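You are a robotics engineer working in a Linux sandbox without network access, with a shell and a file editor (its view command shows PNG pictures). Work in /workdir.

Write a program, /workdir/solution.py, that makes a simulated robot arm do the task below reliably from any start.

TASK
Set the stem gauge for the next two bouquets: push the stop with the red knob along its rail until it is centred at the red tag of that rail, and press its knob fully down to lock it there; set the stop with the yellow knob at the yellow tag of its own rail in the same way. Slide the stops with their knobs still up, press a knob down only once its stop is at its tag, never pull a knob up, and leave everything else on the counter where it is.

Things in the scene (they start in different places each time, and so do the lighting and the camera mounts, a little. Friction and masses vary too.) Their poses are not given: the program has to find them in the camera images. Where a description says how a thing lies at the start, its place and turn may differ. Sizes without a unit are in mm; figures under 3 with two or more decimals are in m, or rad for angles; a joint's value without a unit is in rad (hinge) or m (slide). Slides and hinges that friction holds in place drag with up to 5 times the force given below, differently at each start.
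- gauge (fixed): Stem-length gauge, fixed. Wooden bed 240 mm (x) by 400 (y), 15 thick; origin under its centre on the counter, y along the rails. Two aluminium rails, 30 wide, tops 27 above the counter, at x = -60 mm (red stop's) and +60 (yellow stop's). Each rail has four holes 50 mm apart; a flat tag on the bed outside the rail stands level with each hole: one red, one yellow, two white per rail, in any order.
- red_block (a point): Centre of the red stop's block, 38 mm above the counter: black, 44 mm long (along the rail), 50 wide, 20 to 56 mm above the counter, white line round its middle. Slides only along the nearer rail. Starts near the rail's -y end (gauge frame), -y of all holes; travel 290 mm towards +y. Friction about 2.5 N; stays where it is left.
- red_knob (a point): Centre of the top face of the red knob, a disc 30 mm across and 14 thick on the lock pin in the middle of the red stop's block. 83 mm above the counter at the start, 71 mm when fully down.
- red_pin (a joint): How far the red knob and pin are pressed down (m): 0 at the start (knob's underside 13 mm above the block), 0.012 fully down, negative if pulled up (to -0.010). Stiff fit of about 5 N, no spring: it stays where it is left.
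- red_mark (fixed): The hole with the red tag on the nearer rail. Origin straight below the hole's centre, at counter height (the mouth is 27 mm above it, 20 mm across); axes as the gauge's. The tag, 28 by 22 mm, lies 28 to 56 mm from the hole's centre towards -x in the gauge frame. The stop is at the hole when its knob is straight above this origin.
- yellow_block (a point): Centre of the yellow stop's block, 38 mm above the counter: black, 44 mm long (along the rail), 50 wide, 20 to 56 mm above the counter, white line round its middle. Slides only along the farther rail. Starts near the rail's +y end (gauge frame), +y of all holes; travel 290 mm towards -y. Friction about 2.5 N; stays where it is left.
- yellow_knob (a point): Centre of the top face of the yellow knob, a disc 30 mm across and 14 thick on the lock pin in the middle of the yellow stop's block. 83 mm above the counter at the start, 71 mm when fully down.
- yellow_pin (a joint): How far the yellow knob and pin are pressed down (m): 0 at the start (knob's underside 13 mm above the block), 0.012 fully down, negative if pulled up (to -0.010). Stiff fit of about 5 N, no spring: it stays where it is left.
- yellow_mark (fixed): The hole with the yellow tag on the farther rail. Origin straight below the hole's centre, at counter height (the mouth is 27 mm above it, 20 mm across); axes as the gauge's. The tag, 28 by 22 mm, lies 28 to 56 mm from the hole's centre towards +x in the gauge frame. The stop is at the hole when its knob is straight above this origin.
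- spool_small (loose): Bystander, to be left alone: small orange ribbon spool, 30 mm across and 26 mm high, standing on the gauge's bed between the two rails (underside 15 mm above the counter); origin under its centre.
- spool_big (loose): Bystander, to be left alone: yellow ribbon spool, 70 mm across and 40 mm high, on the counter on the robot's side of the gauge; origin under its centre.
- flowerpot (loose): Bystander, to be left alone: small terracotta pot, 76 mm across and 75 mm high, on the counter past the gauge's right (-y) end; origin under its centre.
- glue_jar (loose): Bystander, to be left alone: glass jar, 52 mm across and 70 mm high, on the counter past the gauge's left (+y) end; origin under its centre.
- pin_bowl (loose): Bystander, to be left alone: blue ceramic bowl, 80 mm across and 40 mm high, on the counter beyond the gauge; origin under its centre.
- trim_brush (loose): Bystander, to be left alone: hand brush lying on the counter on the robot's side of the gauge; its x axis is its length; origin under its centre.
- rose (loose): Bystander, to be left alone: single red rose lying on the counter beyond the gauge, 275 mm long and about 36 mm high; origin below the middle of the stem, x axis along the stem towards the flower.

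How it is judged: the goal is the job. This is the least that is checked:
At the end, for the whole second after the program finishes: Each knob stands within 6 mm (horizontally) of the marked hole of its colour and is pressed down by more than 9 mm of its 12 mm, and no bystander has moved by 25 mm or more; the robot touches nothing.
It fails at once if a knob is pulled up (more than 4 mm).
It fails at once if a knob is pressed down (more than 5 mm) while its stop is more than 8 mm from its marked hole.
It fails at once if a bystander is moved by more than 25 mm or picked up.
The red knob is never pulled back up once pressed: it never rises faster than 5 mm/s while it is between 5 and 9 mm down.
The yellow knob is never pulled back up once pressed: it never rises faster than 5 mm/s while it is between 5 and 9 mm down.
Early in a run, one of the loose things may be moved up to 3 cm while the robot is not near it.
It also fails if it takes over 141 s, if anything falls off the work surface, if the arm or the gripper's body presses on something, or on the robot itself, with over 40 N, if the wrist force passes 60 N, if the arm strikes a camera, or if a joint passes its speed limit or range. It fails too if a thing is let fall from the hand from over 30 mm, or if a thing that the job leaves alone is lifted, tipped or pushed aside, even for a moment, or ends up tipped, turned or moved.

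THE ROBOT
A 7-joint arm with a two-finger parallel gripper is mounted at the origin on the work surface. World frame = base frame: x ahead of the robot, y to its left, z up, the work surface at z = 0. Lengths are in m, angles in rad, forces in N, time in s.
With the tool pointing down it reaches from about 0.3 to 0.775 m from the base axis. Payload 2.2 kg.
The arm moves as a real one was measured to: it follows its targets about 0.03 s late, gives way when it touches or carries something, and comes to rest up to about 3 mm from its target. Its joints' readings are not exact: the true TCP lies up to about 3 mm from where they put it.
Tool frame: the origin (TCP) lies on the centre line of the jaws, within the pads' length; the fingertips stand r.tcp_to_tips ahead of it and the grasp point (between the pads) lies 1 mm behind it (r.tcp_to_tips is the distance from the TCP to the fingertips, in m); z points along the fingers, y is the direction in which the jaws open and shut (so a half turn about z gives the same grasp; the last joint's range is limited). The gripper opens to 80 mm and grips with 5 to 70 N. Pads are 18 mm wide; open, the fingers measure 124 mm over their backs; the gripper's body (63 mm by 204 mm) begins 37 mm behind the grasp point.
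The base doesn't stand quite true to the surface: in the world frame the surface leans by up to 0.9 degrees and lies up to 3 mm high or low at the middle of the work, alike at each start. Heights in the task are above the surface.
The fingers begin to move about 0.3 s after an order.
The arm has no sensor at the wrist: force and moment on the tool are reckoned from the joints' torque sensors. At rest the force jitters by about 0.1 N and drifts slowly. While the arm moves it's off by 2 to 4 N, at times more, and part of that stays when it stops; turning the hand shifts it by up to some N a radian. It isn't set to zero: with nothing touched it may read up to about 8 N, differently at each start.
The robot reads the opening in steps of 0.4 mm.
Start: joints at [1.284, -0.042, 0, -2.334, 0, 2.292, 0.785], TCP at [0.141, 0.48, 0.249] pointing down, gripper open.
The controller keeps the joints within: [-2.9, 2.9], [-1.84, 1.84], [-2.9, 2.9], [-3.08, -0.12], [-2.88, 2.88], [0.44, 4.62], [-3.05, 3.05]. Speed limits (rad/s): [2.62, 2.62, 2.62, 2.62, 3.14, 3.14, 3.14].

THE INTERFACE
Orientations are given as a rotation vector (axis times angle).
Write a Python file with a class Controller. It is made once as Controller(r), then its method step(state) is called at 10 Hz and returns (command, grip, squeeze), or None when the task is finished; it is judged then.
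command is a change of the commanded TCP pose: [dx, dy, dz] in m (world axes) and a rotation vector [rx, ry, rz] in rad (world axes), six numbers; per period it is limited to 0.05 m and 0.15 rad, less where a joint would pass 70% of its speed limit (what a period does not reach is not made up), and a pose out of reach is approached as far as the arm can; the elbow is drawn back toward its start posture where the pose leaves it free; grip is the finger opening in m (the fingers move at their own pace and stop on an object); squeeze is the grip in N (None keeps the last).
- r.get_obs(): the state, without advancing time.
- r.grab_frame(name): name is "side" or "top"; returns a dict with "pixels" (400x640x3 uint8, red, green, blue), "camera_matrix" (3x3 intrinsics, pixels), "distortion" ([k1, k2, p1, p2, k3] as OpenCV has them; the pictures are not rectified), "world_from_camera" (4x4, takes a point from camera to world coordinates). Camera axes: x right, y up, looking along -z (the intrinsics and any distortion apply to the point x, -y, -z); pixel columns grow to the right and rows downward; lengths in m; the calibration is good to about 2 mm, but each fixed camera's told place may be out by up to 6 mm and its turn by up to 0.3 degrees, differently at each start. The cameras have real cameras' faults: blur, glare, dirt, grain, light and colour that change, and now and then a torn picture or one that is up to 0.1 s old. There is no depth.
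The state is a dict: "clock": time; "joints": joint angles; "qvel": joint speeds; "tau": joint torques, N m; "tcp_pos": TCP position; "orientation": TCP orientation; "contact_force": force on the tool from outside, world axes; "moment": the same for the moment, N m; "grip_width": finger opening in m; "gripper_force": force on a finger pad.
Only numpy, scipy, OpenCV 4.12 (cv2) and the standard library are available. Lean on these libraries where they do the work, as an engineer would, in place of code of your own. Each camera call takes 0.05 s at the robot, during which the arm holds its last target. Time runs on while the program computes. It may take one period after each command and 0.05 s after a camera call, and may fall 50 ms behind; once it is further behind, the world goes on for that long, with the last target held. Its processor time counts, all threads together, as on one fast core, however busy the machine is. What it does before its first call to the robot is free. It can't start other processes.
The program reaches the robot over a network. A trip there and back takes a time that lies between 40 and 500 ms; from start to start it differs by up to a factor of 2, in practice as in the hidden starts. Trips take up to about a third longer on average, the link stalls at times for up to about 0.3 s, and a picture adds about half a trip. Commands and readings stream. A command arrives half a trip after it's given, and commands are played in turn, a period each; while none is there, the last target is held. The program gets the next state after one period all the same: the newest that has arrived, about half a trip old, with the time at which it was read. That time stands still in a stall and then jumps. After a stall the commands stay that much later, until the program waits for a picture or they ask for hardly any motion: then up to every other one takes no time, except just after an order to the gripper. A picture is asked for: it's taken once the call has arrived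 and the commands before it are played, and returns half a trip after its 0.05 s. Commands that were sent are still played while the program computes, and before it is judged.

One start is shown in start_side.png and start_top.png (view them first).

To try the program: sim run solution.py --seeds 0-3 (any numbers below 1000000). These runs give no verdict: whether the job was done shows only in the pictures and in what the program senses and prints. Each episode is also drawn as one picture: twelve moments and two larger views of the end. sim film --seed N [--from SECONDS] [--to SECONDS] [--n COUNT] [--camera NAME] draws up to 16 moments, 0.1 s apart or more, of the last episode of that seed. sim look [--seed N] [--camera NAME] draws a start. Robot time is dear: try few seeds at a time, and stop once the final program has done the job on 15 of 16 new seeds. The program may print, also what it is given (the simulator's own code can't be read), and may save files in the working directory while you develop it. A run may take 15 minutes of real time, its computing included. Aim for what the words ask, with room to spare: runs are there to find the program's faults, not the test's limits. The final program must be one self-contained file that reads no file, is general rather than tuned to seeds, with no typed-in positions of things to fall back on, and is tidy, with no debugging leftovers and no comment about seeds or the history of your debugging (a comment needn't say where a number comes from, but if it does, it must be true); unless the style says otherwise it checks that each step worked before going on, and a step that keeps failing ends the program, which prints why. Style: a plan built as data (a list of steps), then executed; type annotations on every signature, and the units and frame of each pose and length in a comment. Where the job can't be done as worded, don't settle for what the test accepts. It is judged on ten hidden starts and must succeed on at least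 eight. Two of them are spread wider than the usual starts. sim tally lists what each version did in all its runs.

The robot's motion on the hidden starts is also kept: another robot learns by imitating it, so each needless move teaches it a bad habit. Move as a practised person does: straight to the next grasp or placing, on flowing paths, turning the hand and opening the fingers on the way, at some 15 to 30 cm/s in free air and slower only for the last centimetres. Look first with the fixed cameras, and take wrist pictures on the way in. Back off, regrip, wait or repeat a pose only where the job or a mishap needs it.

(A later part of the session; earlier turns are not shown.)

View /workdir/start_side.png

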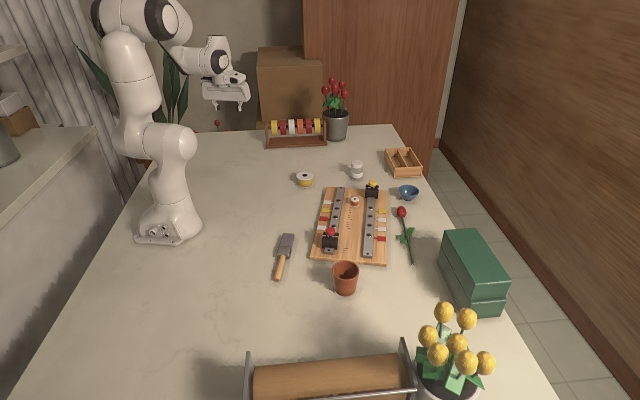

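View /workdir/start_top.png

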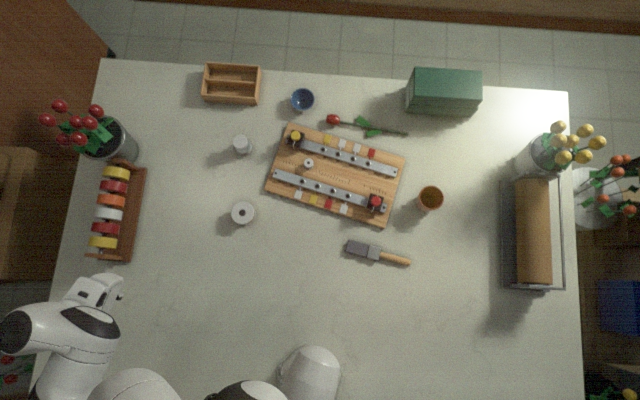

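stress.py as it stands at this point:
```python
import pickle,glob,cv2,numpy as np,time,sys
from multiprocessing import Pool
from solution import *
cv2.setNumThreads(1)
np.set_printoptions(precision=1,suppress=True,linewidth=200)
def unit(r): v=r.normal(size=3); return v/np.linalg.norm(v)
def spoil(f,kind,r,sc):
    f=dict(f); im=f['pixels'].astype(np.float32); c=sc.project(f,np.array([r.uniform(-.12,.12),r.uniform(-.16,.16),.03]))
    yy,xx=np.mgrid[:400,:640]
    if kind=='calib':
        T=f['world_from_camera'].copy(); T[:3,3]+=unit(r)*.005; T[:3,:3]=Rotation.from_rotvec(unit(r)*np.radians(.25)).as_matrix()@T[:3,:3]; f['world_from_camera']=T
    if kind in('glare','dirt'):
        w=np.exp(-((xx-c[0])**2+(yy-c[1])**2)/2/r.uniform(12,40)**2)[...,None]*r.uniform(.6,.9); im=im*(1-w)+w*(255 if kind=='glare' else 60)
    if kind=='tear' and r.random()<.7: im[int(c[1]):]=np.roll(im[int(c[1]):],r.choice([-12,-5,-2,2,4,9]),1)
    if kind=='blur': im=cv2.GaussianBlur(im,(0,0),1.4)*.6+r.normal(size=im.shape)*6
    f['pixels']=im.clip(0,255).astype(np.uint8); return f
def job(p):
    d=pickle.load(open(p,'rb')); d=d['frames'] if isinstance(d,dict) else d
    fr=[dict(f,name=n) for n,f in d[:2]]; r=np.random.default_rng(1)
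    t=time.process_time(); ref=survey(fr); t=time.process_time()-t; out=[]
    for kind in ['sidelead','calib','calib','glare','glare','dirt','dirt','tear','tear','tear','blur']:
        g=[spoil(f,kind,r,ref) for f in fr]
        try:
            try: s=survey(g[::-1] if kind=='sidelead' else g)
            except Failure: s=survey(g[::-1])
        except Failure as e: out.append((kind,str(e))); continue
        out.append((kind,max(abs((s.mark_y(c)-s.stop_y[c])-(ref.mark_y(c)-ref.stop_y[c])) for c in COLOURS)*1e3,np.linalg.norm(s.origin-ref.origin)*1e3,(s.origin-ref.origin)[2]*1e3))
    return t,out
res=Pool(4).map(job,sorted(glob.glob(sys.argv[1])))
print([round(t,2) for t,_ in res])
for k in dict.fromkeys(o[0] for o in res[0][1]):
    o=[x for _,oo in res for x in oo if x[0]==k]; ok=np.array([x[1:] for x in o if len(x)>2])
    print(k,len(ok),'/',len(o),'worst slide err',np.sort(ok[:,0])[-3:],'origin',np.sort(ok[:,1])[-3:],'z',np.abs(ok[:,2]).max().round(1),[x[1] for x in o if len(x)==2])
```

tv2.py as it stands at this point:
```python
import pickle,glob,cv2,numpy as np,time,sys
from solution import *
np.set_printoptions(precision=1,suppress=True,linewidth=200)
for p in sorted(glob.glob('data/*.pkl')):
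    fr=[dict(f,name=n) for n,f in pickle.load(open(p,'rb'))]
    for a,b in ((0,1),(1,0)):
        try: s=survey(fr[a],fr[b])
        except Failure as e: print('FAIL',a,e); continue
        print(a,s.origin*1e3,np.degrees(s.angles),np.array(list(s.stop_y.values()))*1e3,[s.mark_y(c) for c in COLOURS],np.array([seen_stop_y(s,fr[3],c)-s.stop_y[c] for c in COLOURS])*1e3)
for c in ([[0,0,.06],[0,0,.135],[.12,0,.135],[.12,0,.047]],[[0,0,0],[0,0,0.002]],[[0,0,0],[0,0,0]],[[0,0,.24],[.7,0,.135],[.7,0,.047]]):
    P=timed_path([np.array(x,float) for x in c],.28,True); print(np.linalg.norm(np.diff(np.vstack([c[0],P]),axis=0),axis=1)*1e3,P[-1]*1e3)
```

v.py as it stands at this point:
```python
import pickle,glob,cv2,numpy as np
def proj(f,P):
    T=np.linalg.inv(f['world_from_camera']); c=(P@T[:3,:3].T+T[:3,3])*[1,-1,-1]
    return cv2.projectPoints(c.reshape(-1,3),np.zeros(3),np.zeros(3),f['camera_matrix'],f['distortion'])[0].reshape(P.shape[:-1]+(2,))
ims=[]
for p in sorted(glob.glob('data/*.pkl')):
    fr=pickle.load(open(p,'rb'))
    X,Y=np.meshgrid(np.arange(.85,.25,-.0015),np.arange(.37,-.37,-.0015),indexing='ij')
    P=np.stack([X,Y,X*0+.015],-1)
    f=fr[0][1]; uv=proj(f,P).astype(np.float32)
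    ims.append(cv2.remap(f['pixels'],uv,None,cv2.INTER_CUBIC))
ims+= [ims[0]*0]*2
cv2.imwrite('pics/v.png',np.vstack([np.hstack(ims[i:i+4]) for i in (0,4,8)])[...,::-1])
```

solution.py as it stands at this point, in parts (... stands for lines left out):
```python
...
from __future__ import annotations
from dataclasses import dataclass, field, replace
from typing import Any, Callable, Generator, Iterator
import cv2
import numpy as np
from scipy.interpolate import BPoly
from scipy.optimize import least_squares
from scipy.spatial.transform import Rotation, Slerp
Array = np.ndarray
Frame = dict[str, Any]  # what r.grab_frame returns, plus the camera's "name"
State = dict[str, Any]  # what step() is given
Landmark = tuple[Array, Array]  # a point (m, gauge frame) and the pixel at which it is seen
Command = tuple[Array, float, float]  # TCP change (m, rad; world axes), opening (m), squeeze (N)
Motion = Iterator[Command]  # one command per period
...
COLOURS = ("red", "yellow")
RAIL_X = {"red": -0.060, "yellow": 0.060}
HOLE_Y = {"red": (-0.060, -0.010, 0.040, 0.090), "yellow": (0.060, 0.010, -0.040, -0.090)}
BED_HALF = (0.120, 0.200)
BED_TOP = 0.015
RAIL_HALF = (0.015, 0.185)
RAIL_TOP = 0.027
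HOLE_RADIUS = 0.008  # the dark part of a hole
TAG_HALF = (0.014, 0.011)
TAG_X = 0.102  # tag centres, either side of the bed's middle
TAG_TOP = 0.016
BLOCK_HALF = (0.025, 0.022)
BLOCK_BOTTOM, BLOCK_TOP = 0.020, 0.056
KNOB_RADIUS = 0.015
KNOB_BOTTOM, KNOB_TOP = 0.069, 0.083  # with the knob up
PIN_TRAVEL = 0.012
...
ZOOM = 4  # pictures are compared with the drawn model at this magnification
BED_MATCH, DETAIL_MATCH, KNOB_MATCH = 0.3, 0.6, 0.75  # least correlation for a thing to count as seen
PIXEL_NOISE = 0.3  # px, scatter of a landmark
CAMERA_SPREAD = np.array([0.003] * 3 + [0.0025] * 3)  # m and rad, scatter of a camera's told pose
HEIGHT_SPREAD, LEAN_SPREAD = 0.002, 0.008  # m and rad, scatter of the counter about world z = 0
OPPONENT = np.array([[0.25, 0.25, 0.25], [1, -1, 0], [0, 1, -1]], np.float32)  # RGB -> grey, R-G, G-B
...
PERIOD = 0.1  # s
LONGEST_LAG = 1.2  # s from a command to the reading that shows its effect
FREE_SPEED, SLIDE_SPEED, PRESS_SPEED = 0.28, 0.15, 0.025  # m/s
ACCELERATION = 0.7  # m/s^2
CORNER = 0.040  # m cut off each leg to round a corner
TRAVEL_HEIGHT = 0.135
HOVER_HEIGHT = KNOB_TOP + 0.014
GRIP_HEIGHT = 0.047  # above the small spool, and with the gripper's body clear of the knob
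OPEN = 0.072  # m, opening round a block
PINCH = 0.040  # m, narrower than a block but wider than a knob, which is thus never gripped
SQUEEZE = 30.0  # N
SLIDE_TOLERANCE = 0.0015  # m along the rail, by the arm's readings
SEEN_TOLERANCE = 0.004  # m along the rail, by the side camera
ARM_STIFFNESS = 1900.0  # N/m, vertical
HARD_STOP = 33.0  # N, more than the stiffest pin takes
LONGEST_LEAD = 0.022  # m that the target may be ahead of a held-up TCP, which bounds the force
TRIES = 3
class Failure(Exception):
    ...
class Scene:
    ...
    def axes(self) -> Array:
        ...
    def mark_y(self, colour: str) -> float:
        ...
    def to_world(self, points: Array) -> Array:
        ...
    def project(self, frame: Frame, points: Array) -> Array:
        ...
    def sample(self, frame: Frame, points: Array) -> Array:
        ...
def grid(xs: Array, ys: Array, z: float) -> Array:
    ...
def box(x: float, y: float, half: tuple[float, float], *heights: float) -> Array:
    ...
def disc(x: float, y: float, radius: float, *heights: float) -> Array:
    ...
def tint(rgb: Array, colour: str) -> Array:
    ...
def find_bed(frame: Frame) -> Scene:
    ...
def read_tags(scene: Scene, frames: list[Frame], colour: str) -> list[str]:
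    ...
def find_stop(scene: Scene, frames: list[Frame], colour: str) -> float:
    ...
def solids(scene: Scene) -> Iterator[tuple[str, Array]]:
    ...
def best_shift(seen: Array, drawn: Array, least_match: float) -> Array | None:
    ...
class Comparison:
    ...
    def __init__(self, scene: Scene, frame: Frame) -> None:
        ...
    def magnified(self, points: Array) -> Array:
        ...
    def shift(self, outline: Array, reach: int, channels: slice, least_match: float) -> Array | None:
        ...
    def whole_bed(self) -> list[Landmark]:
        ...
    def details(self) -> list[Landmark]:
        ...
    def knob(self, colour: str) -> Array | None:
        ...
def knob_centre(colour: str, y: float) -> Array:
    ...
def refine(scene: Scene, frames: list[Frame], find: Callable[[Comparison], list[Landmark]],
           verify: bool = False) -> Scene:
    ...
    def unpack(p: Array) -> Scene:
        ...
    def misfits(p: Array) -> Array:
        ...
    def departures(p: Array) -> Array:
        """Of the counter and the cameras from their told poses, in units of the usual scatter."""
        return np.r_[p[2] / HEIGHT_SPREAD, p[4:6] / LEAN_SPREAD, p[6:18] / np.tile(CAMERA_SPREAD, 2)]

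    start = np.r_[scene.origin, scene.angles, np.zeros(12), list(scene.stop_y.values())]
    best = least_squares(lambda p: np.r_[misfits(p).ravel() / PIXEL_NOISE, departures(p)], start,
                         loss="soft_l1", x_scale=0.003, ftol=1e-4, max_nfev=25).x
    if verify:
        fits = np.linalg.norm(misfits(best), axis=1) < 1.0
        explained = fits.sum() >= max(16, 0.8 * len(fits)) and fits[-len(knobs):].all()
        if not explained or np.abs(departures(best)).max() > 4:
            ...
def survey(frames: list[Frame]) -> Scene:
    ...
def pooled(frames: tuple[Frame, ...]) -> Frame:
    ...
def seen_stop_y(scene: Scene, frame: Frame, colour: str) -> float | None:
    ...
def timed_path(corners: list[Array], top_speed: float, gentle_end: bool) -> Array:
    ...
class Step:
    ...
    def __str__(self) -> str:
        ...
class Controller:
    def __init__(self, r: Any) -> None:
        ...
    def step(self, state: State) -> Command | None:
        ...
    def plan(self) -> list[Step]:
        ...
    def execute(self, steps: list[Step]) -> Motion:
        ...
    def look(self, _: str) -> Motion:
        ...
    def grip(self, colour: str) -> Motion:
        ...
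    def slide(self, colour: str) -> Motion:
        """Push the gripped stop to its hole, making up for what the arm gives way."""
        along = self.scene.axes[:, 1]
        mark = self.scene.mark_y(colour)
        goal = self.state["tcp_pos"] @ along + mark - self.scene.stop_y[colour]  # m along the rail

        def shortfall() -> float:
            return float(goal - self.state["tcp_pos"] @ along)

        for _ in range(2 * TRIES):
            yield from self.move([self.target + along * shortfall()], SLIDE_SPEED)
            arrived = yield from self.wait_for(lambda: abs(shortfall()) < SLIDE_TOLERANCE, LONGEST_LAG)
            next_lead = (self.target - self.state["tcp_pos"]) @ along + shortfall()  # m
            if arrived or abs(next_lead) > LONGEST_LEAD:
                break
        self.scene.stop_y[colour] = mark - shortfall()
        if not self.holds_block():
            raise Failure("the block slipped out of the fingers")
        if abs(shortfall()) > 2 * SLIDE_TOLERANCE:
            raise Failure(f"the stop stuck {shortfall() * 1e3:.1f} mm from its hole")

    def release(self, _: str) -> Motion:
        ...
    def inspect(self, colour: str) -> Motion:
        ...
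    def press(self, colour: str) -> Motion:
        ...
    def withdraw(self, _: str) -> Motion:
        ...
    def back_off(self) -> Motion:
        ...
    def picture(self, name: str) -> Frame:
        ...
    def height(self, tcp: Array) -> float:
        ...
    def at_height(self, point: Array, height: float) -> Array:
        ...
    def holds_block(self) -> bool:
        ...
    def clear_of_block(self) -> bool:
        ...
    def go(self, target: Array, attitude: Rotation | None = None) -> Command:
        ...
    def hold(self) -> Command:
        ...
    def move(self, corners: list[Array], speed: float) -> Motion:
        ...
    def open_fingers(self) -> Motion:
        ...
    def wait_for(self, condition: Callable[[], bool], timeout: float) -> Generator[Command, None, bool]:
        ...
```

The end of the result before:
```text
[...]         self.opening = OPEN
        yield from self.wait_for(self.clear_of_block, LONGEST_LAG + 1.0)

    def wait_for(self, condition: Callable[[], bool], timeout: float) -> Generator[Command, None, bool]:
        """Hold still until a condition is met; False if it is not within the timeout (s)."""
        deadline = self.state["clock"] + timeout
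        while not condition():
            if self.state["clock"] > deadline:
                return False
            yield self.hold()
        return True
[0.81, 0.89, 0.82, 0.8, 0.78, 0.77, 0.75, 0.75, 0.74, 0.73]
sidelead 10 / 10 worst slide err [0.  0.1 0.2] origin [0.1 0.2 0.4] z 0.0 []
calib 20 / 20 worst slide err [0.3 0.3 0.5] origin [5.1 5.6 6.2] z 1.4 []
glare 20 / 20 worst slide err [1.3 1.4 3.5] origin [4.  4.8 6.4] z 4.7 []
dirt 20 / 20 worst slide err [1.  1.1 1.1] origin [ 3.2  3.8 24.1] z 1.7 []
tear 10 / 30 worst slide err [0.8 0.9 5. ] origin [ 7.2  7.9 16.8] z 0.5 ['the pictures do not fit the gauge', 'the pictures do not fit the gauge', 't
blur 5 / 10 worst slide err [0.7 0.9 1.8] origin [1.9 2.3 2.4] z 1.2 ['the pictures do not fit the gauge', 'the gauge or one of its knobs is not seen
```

```bash
cd /workdir; python3 - <<'E'
s=open('solution.py').read()
def rep(a,b):
    global s
    assert s.count(a)==1,a
    s=s.replace(a,b)
rep('''            arrived = yield from self.wait_for(lambda: abs(shortfall()) < SLIDE_TOLERANCE, LONGEST_LAG)
''','''            yield from self.wait_for(arrived, LONGEST_LAG)
            earlier = np.inf
            while not arrived() and abs(shortfall() - earlier) > 0.0005:  # push again only from rest
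                earlier = shortfall()
                yield from self.wait_for(arrived, 0.2)
''')
rep("if arrived or abs(next_lead)","if arrived() or abs(next_lead)")
rep('''        for _ in range(2 * TRIES):
''','''        def arrived() -> bool:
            return abs(shortfall()) < SLIDE_TOLERANCE

        for _ in range(2 * TRIES):
''')
open('solution.py','w').write(s)
t=open('stress.py').read()
t=t.replace("(s.origin-ref.origin)[2]*1e3))","(s.origin-ref.origin)[2]*1e3,chi(s)))").replace("def job","def chi(s): return np.linalg.norm(np.r_[s.origin[2]/HEIGHT_SPREAD,s.angles[1:]/LEAN_SPREAD,s.camera_error['top']/CAMERA_SPREAD,s.camera_error['side']/CAMERA_SPREAD])\ndef job")
t=t.replace("[x[1] for x in o if len(x)==2])","'chi',np.sort(ok[:,3])[-4:],'chi of worst',ok[np.argsort(ok[:,1])[-3:],3])")
open('stress.py','w').write(t)
E
OMP_NUM_THREADS=1 OPENBLAS_NUM_THREADS=1 python3 stress.py 'data/*.pkl'
```

```text
[0.85, 0.89, 0.86, 0.88, 0.82, 0.85, 0.82, 0.81, 0.71, 0.69]
sidelead 10 / 10 worst slide err [0.  0.1 0.2] origin [0.1 0.2 0.4] z 0.0 chi [2.5 2.6 2.9 3.1] chi of worst [2.1 1.2 2.9]
calib 20 / 20 worst slide err [0.3 0.3 0.5] origin [5.1 5.6 6.2] z 1.4 chi [3.3 4.1 4.1 4.3] chi of worst [1.6 1.9 4.3]
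glare 20 / 20 worst slide err [1.3 1.4 3.5] origin [4.  4.8 6.4] z 4.7 chi [2.8 2.9 3.  3.1] chi of worst [2.1 1.8 2.5]
dirt 20 / 20 worst slide err [1.  1.1 1.1] origin [ 3.2  3.8 24.1] z 1.7 chi [3.6 3.6 3.8 7.2] chi of worst [2.1 3.8 7.2]
tear 10 / 30 worst slide err [0.8 0.9 5. ] origin [ 7.2  7.9 16.8] z 0.5 chi [4.5 4.5 4.5 6.6] chi of worst [2.6 3.1 6.6]
blur 5 / 10 worst slide err [0.7 0.9 1.8] origin [1.9 2.3 2.4] z 1.2 chi [1.9 2.7 2.8 3. ] chi of worst [3.  2.8 2.7]
```

```bash
cd /workdir; sed -i 's/np.abs(departures(best)).max() > 4:/np.linalg.norm(departures(best)) > 5.5:/' solution.py; grep -n "departures(best)" solution.py; sim run solution.py --seeds 100-103
```

```text
312:        if not explained or np.linalg.norm(departures(best)) > 5.5:
seed 100: ran (24.97 s, 0.68 s of it while the program computed)
  peaks (forces smoothed over 0.04 s; joint_speed as a share of its limit): {'wrist_N': 26.88, 'joint_speed': 0.35}
  printed:
    red stop seen -1.2 mm from its hole
    red knob pressed 12.2 mm, end stop felt at 30 N
    yellow stop seen -0.7 mm from its hole
    yellow knob pressed 12.4 mm, end stop felt at 19 N
    both stops are set and locked
seed 101: ran (21.88 s, 0.68 s of it while the program computed)
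  peaks (forces smoothed over 0.04 s; joint_speed as a share of its limit): {'wrist_N': 30.83, 'joint_speed': 0.43}
  printed:
    red stop seen -0.6 mm from its hole
    red knob pressed 12.1 mm, end stop felt at 22 N
    yellow stop seen +0.3 mm from its hole
    yellow knob pressed 11.6 mm, end stop felt at 10 N
    both stops are set and locked
seed 102: ran (23.44 s, 0.71 s of it while the program computed)
  peaks (forces smoothed over 0.04 s; joint_speed as a share of its limit): {'wrist_N': 26.88, 'joint_speed': 0.37}
  printed:
    red stop seen -1.1 mm from its hole
    red knob pressed 12.2 mm, end stop felt at 20 N
    yellow stop seen -1.3 mm from its hole
    yellow knob pressed 12.3 mm, end stop felt at 20 N
    both stops are set and locked
seed 103: ran (24.03 s, 0.68 s of it while the program computed)
  peaks (forces smoothed over 0.04 s; joint_speed as a share of its limit): {'wrist_N': 31.97, 'joint_speed': 0.55}
  printed:
    red stop seen -0.1 mm from its hole
    red knob pressed 12.1 mm, end stop felt at 22 N
    yellow stop seen +1.1 mm from its hole
    yellow knob pressed 12.2 mm, end stop felt at 19 N
    both stops are set and locked
seed 100 drawn, picture: /workdir/pics/film_24_100.png
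seed 101 drawn, picture: /workdir/pics/film_24_101.png
seed 102 drawn, picture: /workdir/pics/film_24_102.png
seed 103 drawn, picture: /workdir/pics/film_24_103.png
4 run
```

View /workdir/pics/film_24_101.png

```bash
cd /workdir; sim run solution.py --seeds 104-109 | grep -v drawn
```

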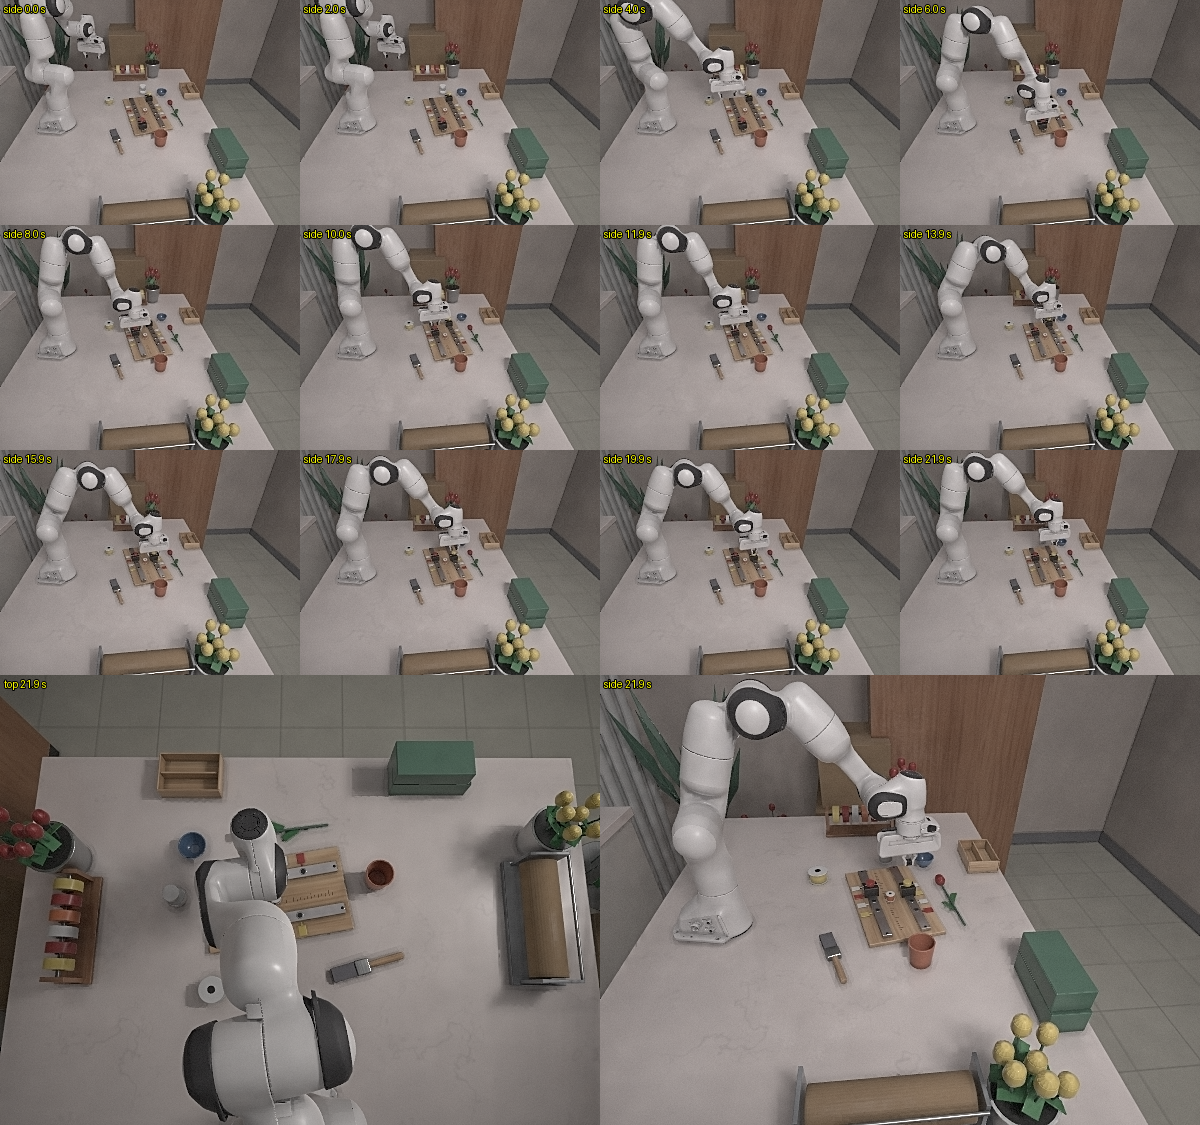

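```text
seed 104: ran (23.16 s, 0.71 s of it while the program computed)
  peaks (forces smoothed over 0.04 s; joint_speed as a share of its limit): {'wrist_N': 34.86, 'joint_speed': 0.37}
  printed:
    red stop seen -0.9 mm from its hole
    red knob pressed 12.2 mm, end stop felt at 21 N
    yellow stop seen +0.5 mm from its hole
    yellow knob pressed 12.2 mm, end stop felt at 20 N
    both stops are set and locked
seed 105: ran (23.91 s, 0.58 s of it while the program computed)
  peaks (forces smoothed over 0.04 s; joint_speed as a share of its limit): {'wrist_N': 29.53, 'joint_speed': 0.31}
  printed:
    red stop seen -0.5 mm from its hole
    red knob pressed 12.3 mm, end stop felt at 21 N
    yellow stop seen +0.1 mm from its hole
    yellow knob pressed 11.9 mm, end stop felt at 15 N
    both stops are set and locked
seed 106: ran (24.92 s, 0.62 s of it while the program computed)
  peaks (forces smoothed over 0.04 s; joint_speed as a share of its limit): {'wrist_N': 25.93, 'joint_speed': 0.39}
  printed:
    red stop seen -0.7 mm from its hole
    red knob pressed 12.1 mm, end stop felt at 20 N
    yellow stop seen -1.3 mm from its hole
    yellow knob pressed 12.2 mm, end stop felt at 19 N
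    both stops are set and locked
seed 107: ran (25.98 s, 0.71 s of it while the program computed)
  peaks (forces smoothed over 0.04 s; joint_speed as a share of its limit): {'wrist_N': 30.85, 'joint_speed': 0.37}
  printed:
    red stop seen -1.7 mm from its hole
    red knob pressed 12.0 mm, end stop felt at 21 N
    yellow stop seen +2.7 mm from its hole
    yellow knob pressed 12.2 mm, end stop felt at 14 N
    both stops are set and locked
seed 108: ran (22.52 s, 0.68 s of it while the program computed)
  peaks (forces smoothed over 0.04 s; joint_speed as a share of its limit): {'wrist_N': 27.71, 'joint_speed': 0.4}
  printed:
    red stop seen -0.8 mm from its hole
    red knob pressed 12.2 mm, end stop felt at 22 N
    yellow stop seen +0.4 mm from its hole
    yellow knob pressed 12.3 mm, end stop felt at 16 N
    both stops are set and locked
seed 109: ran (24.22 s, 0.78 s of it while the program computed)
  peaks (forces smoothed over 0.04 s; joint_speed as a share of its limit): {'wrist_N': 33.25, 'joint_speed': 0.35}
  printed:
    red stop seen -0.4 mm from its hole
    red knob pressed 12.0 mm, end stop felt at 21 N
    yellow stop seen -0.7 mm from its hole
    yellow knob pressed 12.0 mm, end stop felt at 15 N
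    both stops are set and locked
6 run
```

```bash
cd /workdir; sim run solution.py --seeds 110-115 | grep -v drawn; sim tally; python3 - <<'E'
import cv2,glob,numpy as np
T=[]
for s in range(100,116):
    im=cv2.imread(glob.glob(f'pics/film_*_{s}.png')[0])[830:980,800:1010]
    T.append(cv2.putText(cv2.resize(im,None,fx=2.3,fy=2.3,interpolation=cv2.INTER_CUBIC),str(s),(5,22),0,.7,(0,255,255),2))
cv2.imwrite('pics/v.png',np.vstack([np.hstack(T[i:i+4]) for i in range(0,16,4)]))
E
```

View /workdir/pics/v.png

```text
seed 110: ran (25.07 s, 0.8 s of it while the program computed)
  peaks (forces smoothed over 0.04 s; joint_speed as a share of its limit): {'wrist_N': 25.63, 'joint_speed': 0.41}
  printed:
    red stop seen -0.9 mm from its hole
    red knob pressed 12.2 mm, end stop felt at 22 N
    yellow stop seen +0.6 mm from its hole
    yellow knob pressed 12.4 mm, end stop felt at 17 N
    both stops are set and locked
seed 111: ran (26.07 s, 0.61 s of it while the program computed)
  peaks (forces smoothed over 0.04 s; joint_speed as a share of its limit): {'wrist_N': 27.68, 'joint_speed': 0.36}
  printed:
    red stop seen -0.6 mm from its hole
    red knob pressed 12.1 mm, end stop felt at 19 N
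    yellow stop seen +0.3 mm from its hole
    yellow knob pressed 12.3 mm, end stop felt at 18 N
    both stops are set and locked
seed 112: ran (25.15 s, 0.52 s of it while the program computed)
  peaks (forces smoothed over 0.04 s; joint_speed as a share of its limit): {'wrist_N': 30.14, 'joint_speed': 0.33}
  printed:
    red stop seen -0.8 mm from its hole
    red knob pressed 11.6 mm, end stop felt at 17 N
    yellow stop seen +0.9 mm from its hole
    yellow knob pressed 12.1 mm, end stop felt at 17 N
    both stops are set and locked
seed 113: ran (22.37 s, 0.55 s of it while the program computed)
  peaks (forces smoothed over 0.04 s; joint_speed as a share of its limit): {'wrist_N': 21.11, 'joint_speed': 0.42}
  printed:
    red stop seen -2.5 mm from its hole
    red knob pressed 12.1 mm, end stop felt at 15 N
    yellow stop seen +0.6 mm from its hole
    yellow knob pressed 12.2 mm, end stop felt at 15 N
    both stops are set and locked
seed 114: ran (24.91 s, 0.87 s of it while the program computed)
  peaks (forces smoothed over 0.04 s; joint_speed as a share of its limit): {'wrist_N': 27.5, 'joint_speed': 0.37}
  printed:
    red stop seen -1.1 mm from its hole
    red knob pressed 12.2 mm, end stop felt at 19 N
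    yellow stop seen -0.4 mm from its hole
    yellow knob pressed 12.3 mm, end stop felt at 19 N
    both stops are set and locked
seed 115: ran (23.63 s, 0.78 s of it while the program computed)
  peaks (forces smoothed over 0.04 s; joint_speed as a share of its limit): {'wrist_N': 25.02, 'joint_speed': 0.35}
  printed:
    red stop seen -1.1 mm from its hole
    red knob pressed 11.9 mm, end stop felt at 25 N
    yellow stop seen -1.0 mm from its hole
    yellow knob pressed 12.2 mm, end stop felt at 21 N
    both stops are set and locked
6 run
version 1, cap.py: 2 runs, on seeds 0-1; peak wrist force 0 N, highest fall 0 mm, largest shift of a thing to be left alone 0 mm
version 2, cap.py: 8 runs, on seeds 2-9; peak wrist force 0 N, highest fall 0 mm, largest shift of a thing to be left alone 0 mm
version 3, dev.py: 2 runs, on seeds 0-1; peak wrist force 52 N, highest fall 0 mm, largest shift of a thing to be left alone 0 mm
version 4, dev.py: 4 runs, on seeds 2-5; peak wrist force 28 N, highest fall 0 mm, largest shift of a thing to be left alone 0 mm
version 5, dev.py: 1 runs, on seeds 6; peak wrist force 28 N, highest fall 0 mm, largest shift of a thing to be left alone 0 mm
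version 6, dev.py: 3 runs, on seeds 7-9; peak wrist force 30 N, highest fall 0 mm, largest shift of a thing to be left alone 0 mm
version 7, solution.py as it stands: 16 runs, on seeds 100-115; peak wrist force 35 N, highest fall 0 mm, largest shift of a thing to be left alone 0 mm
```

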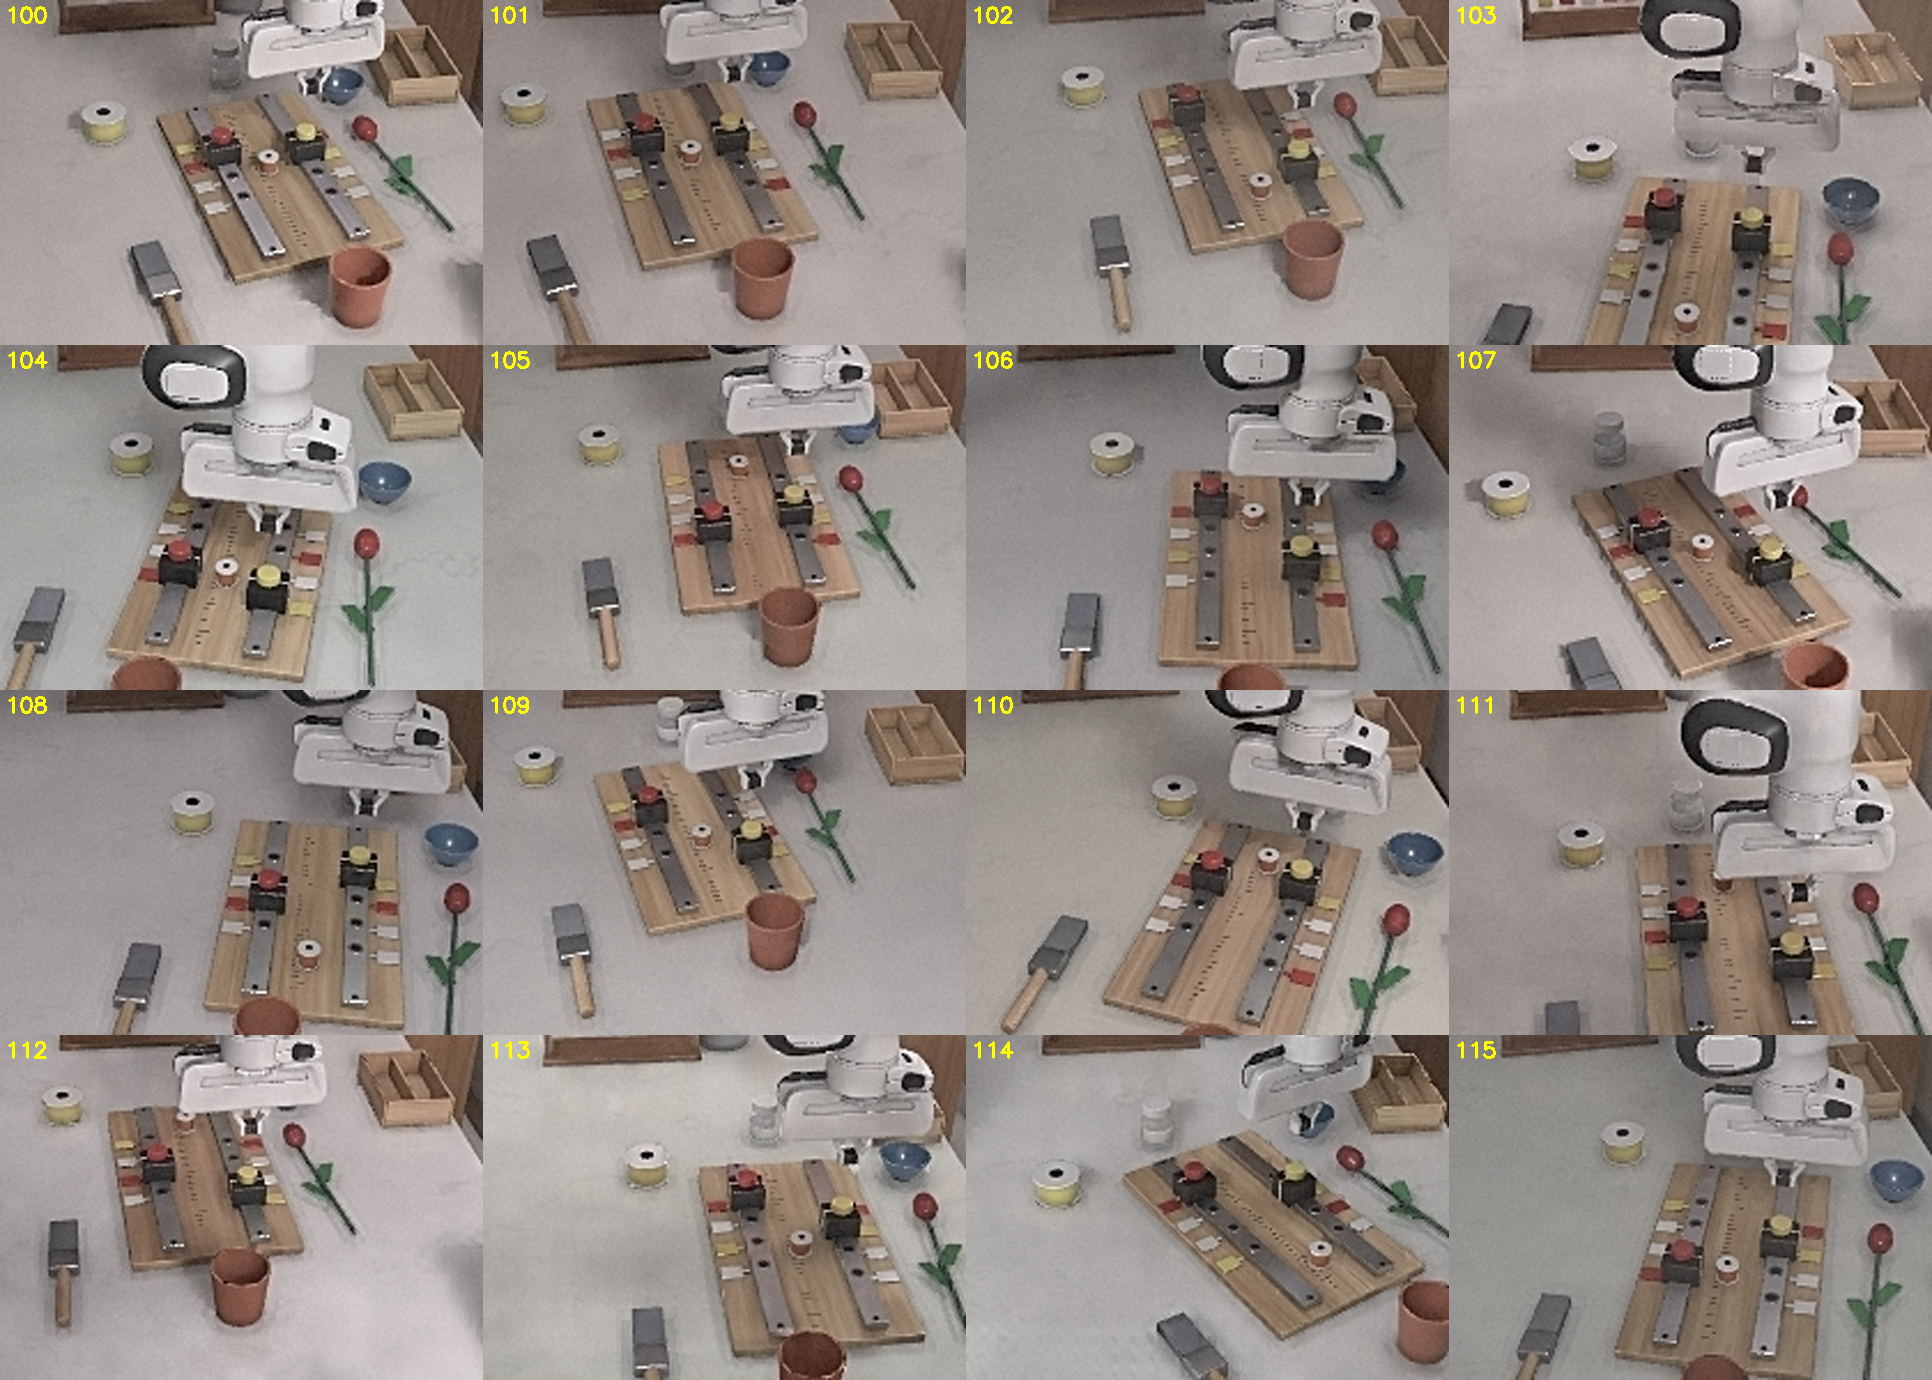

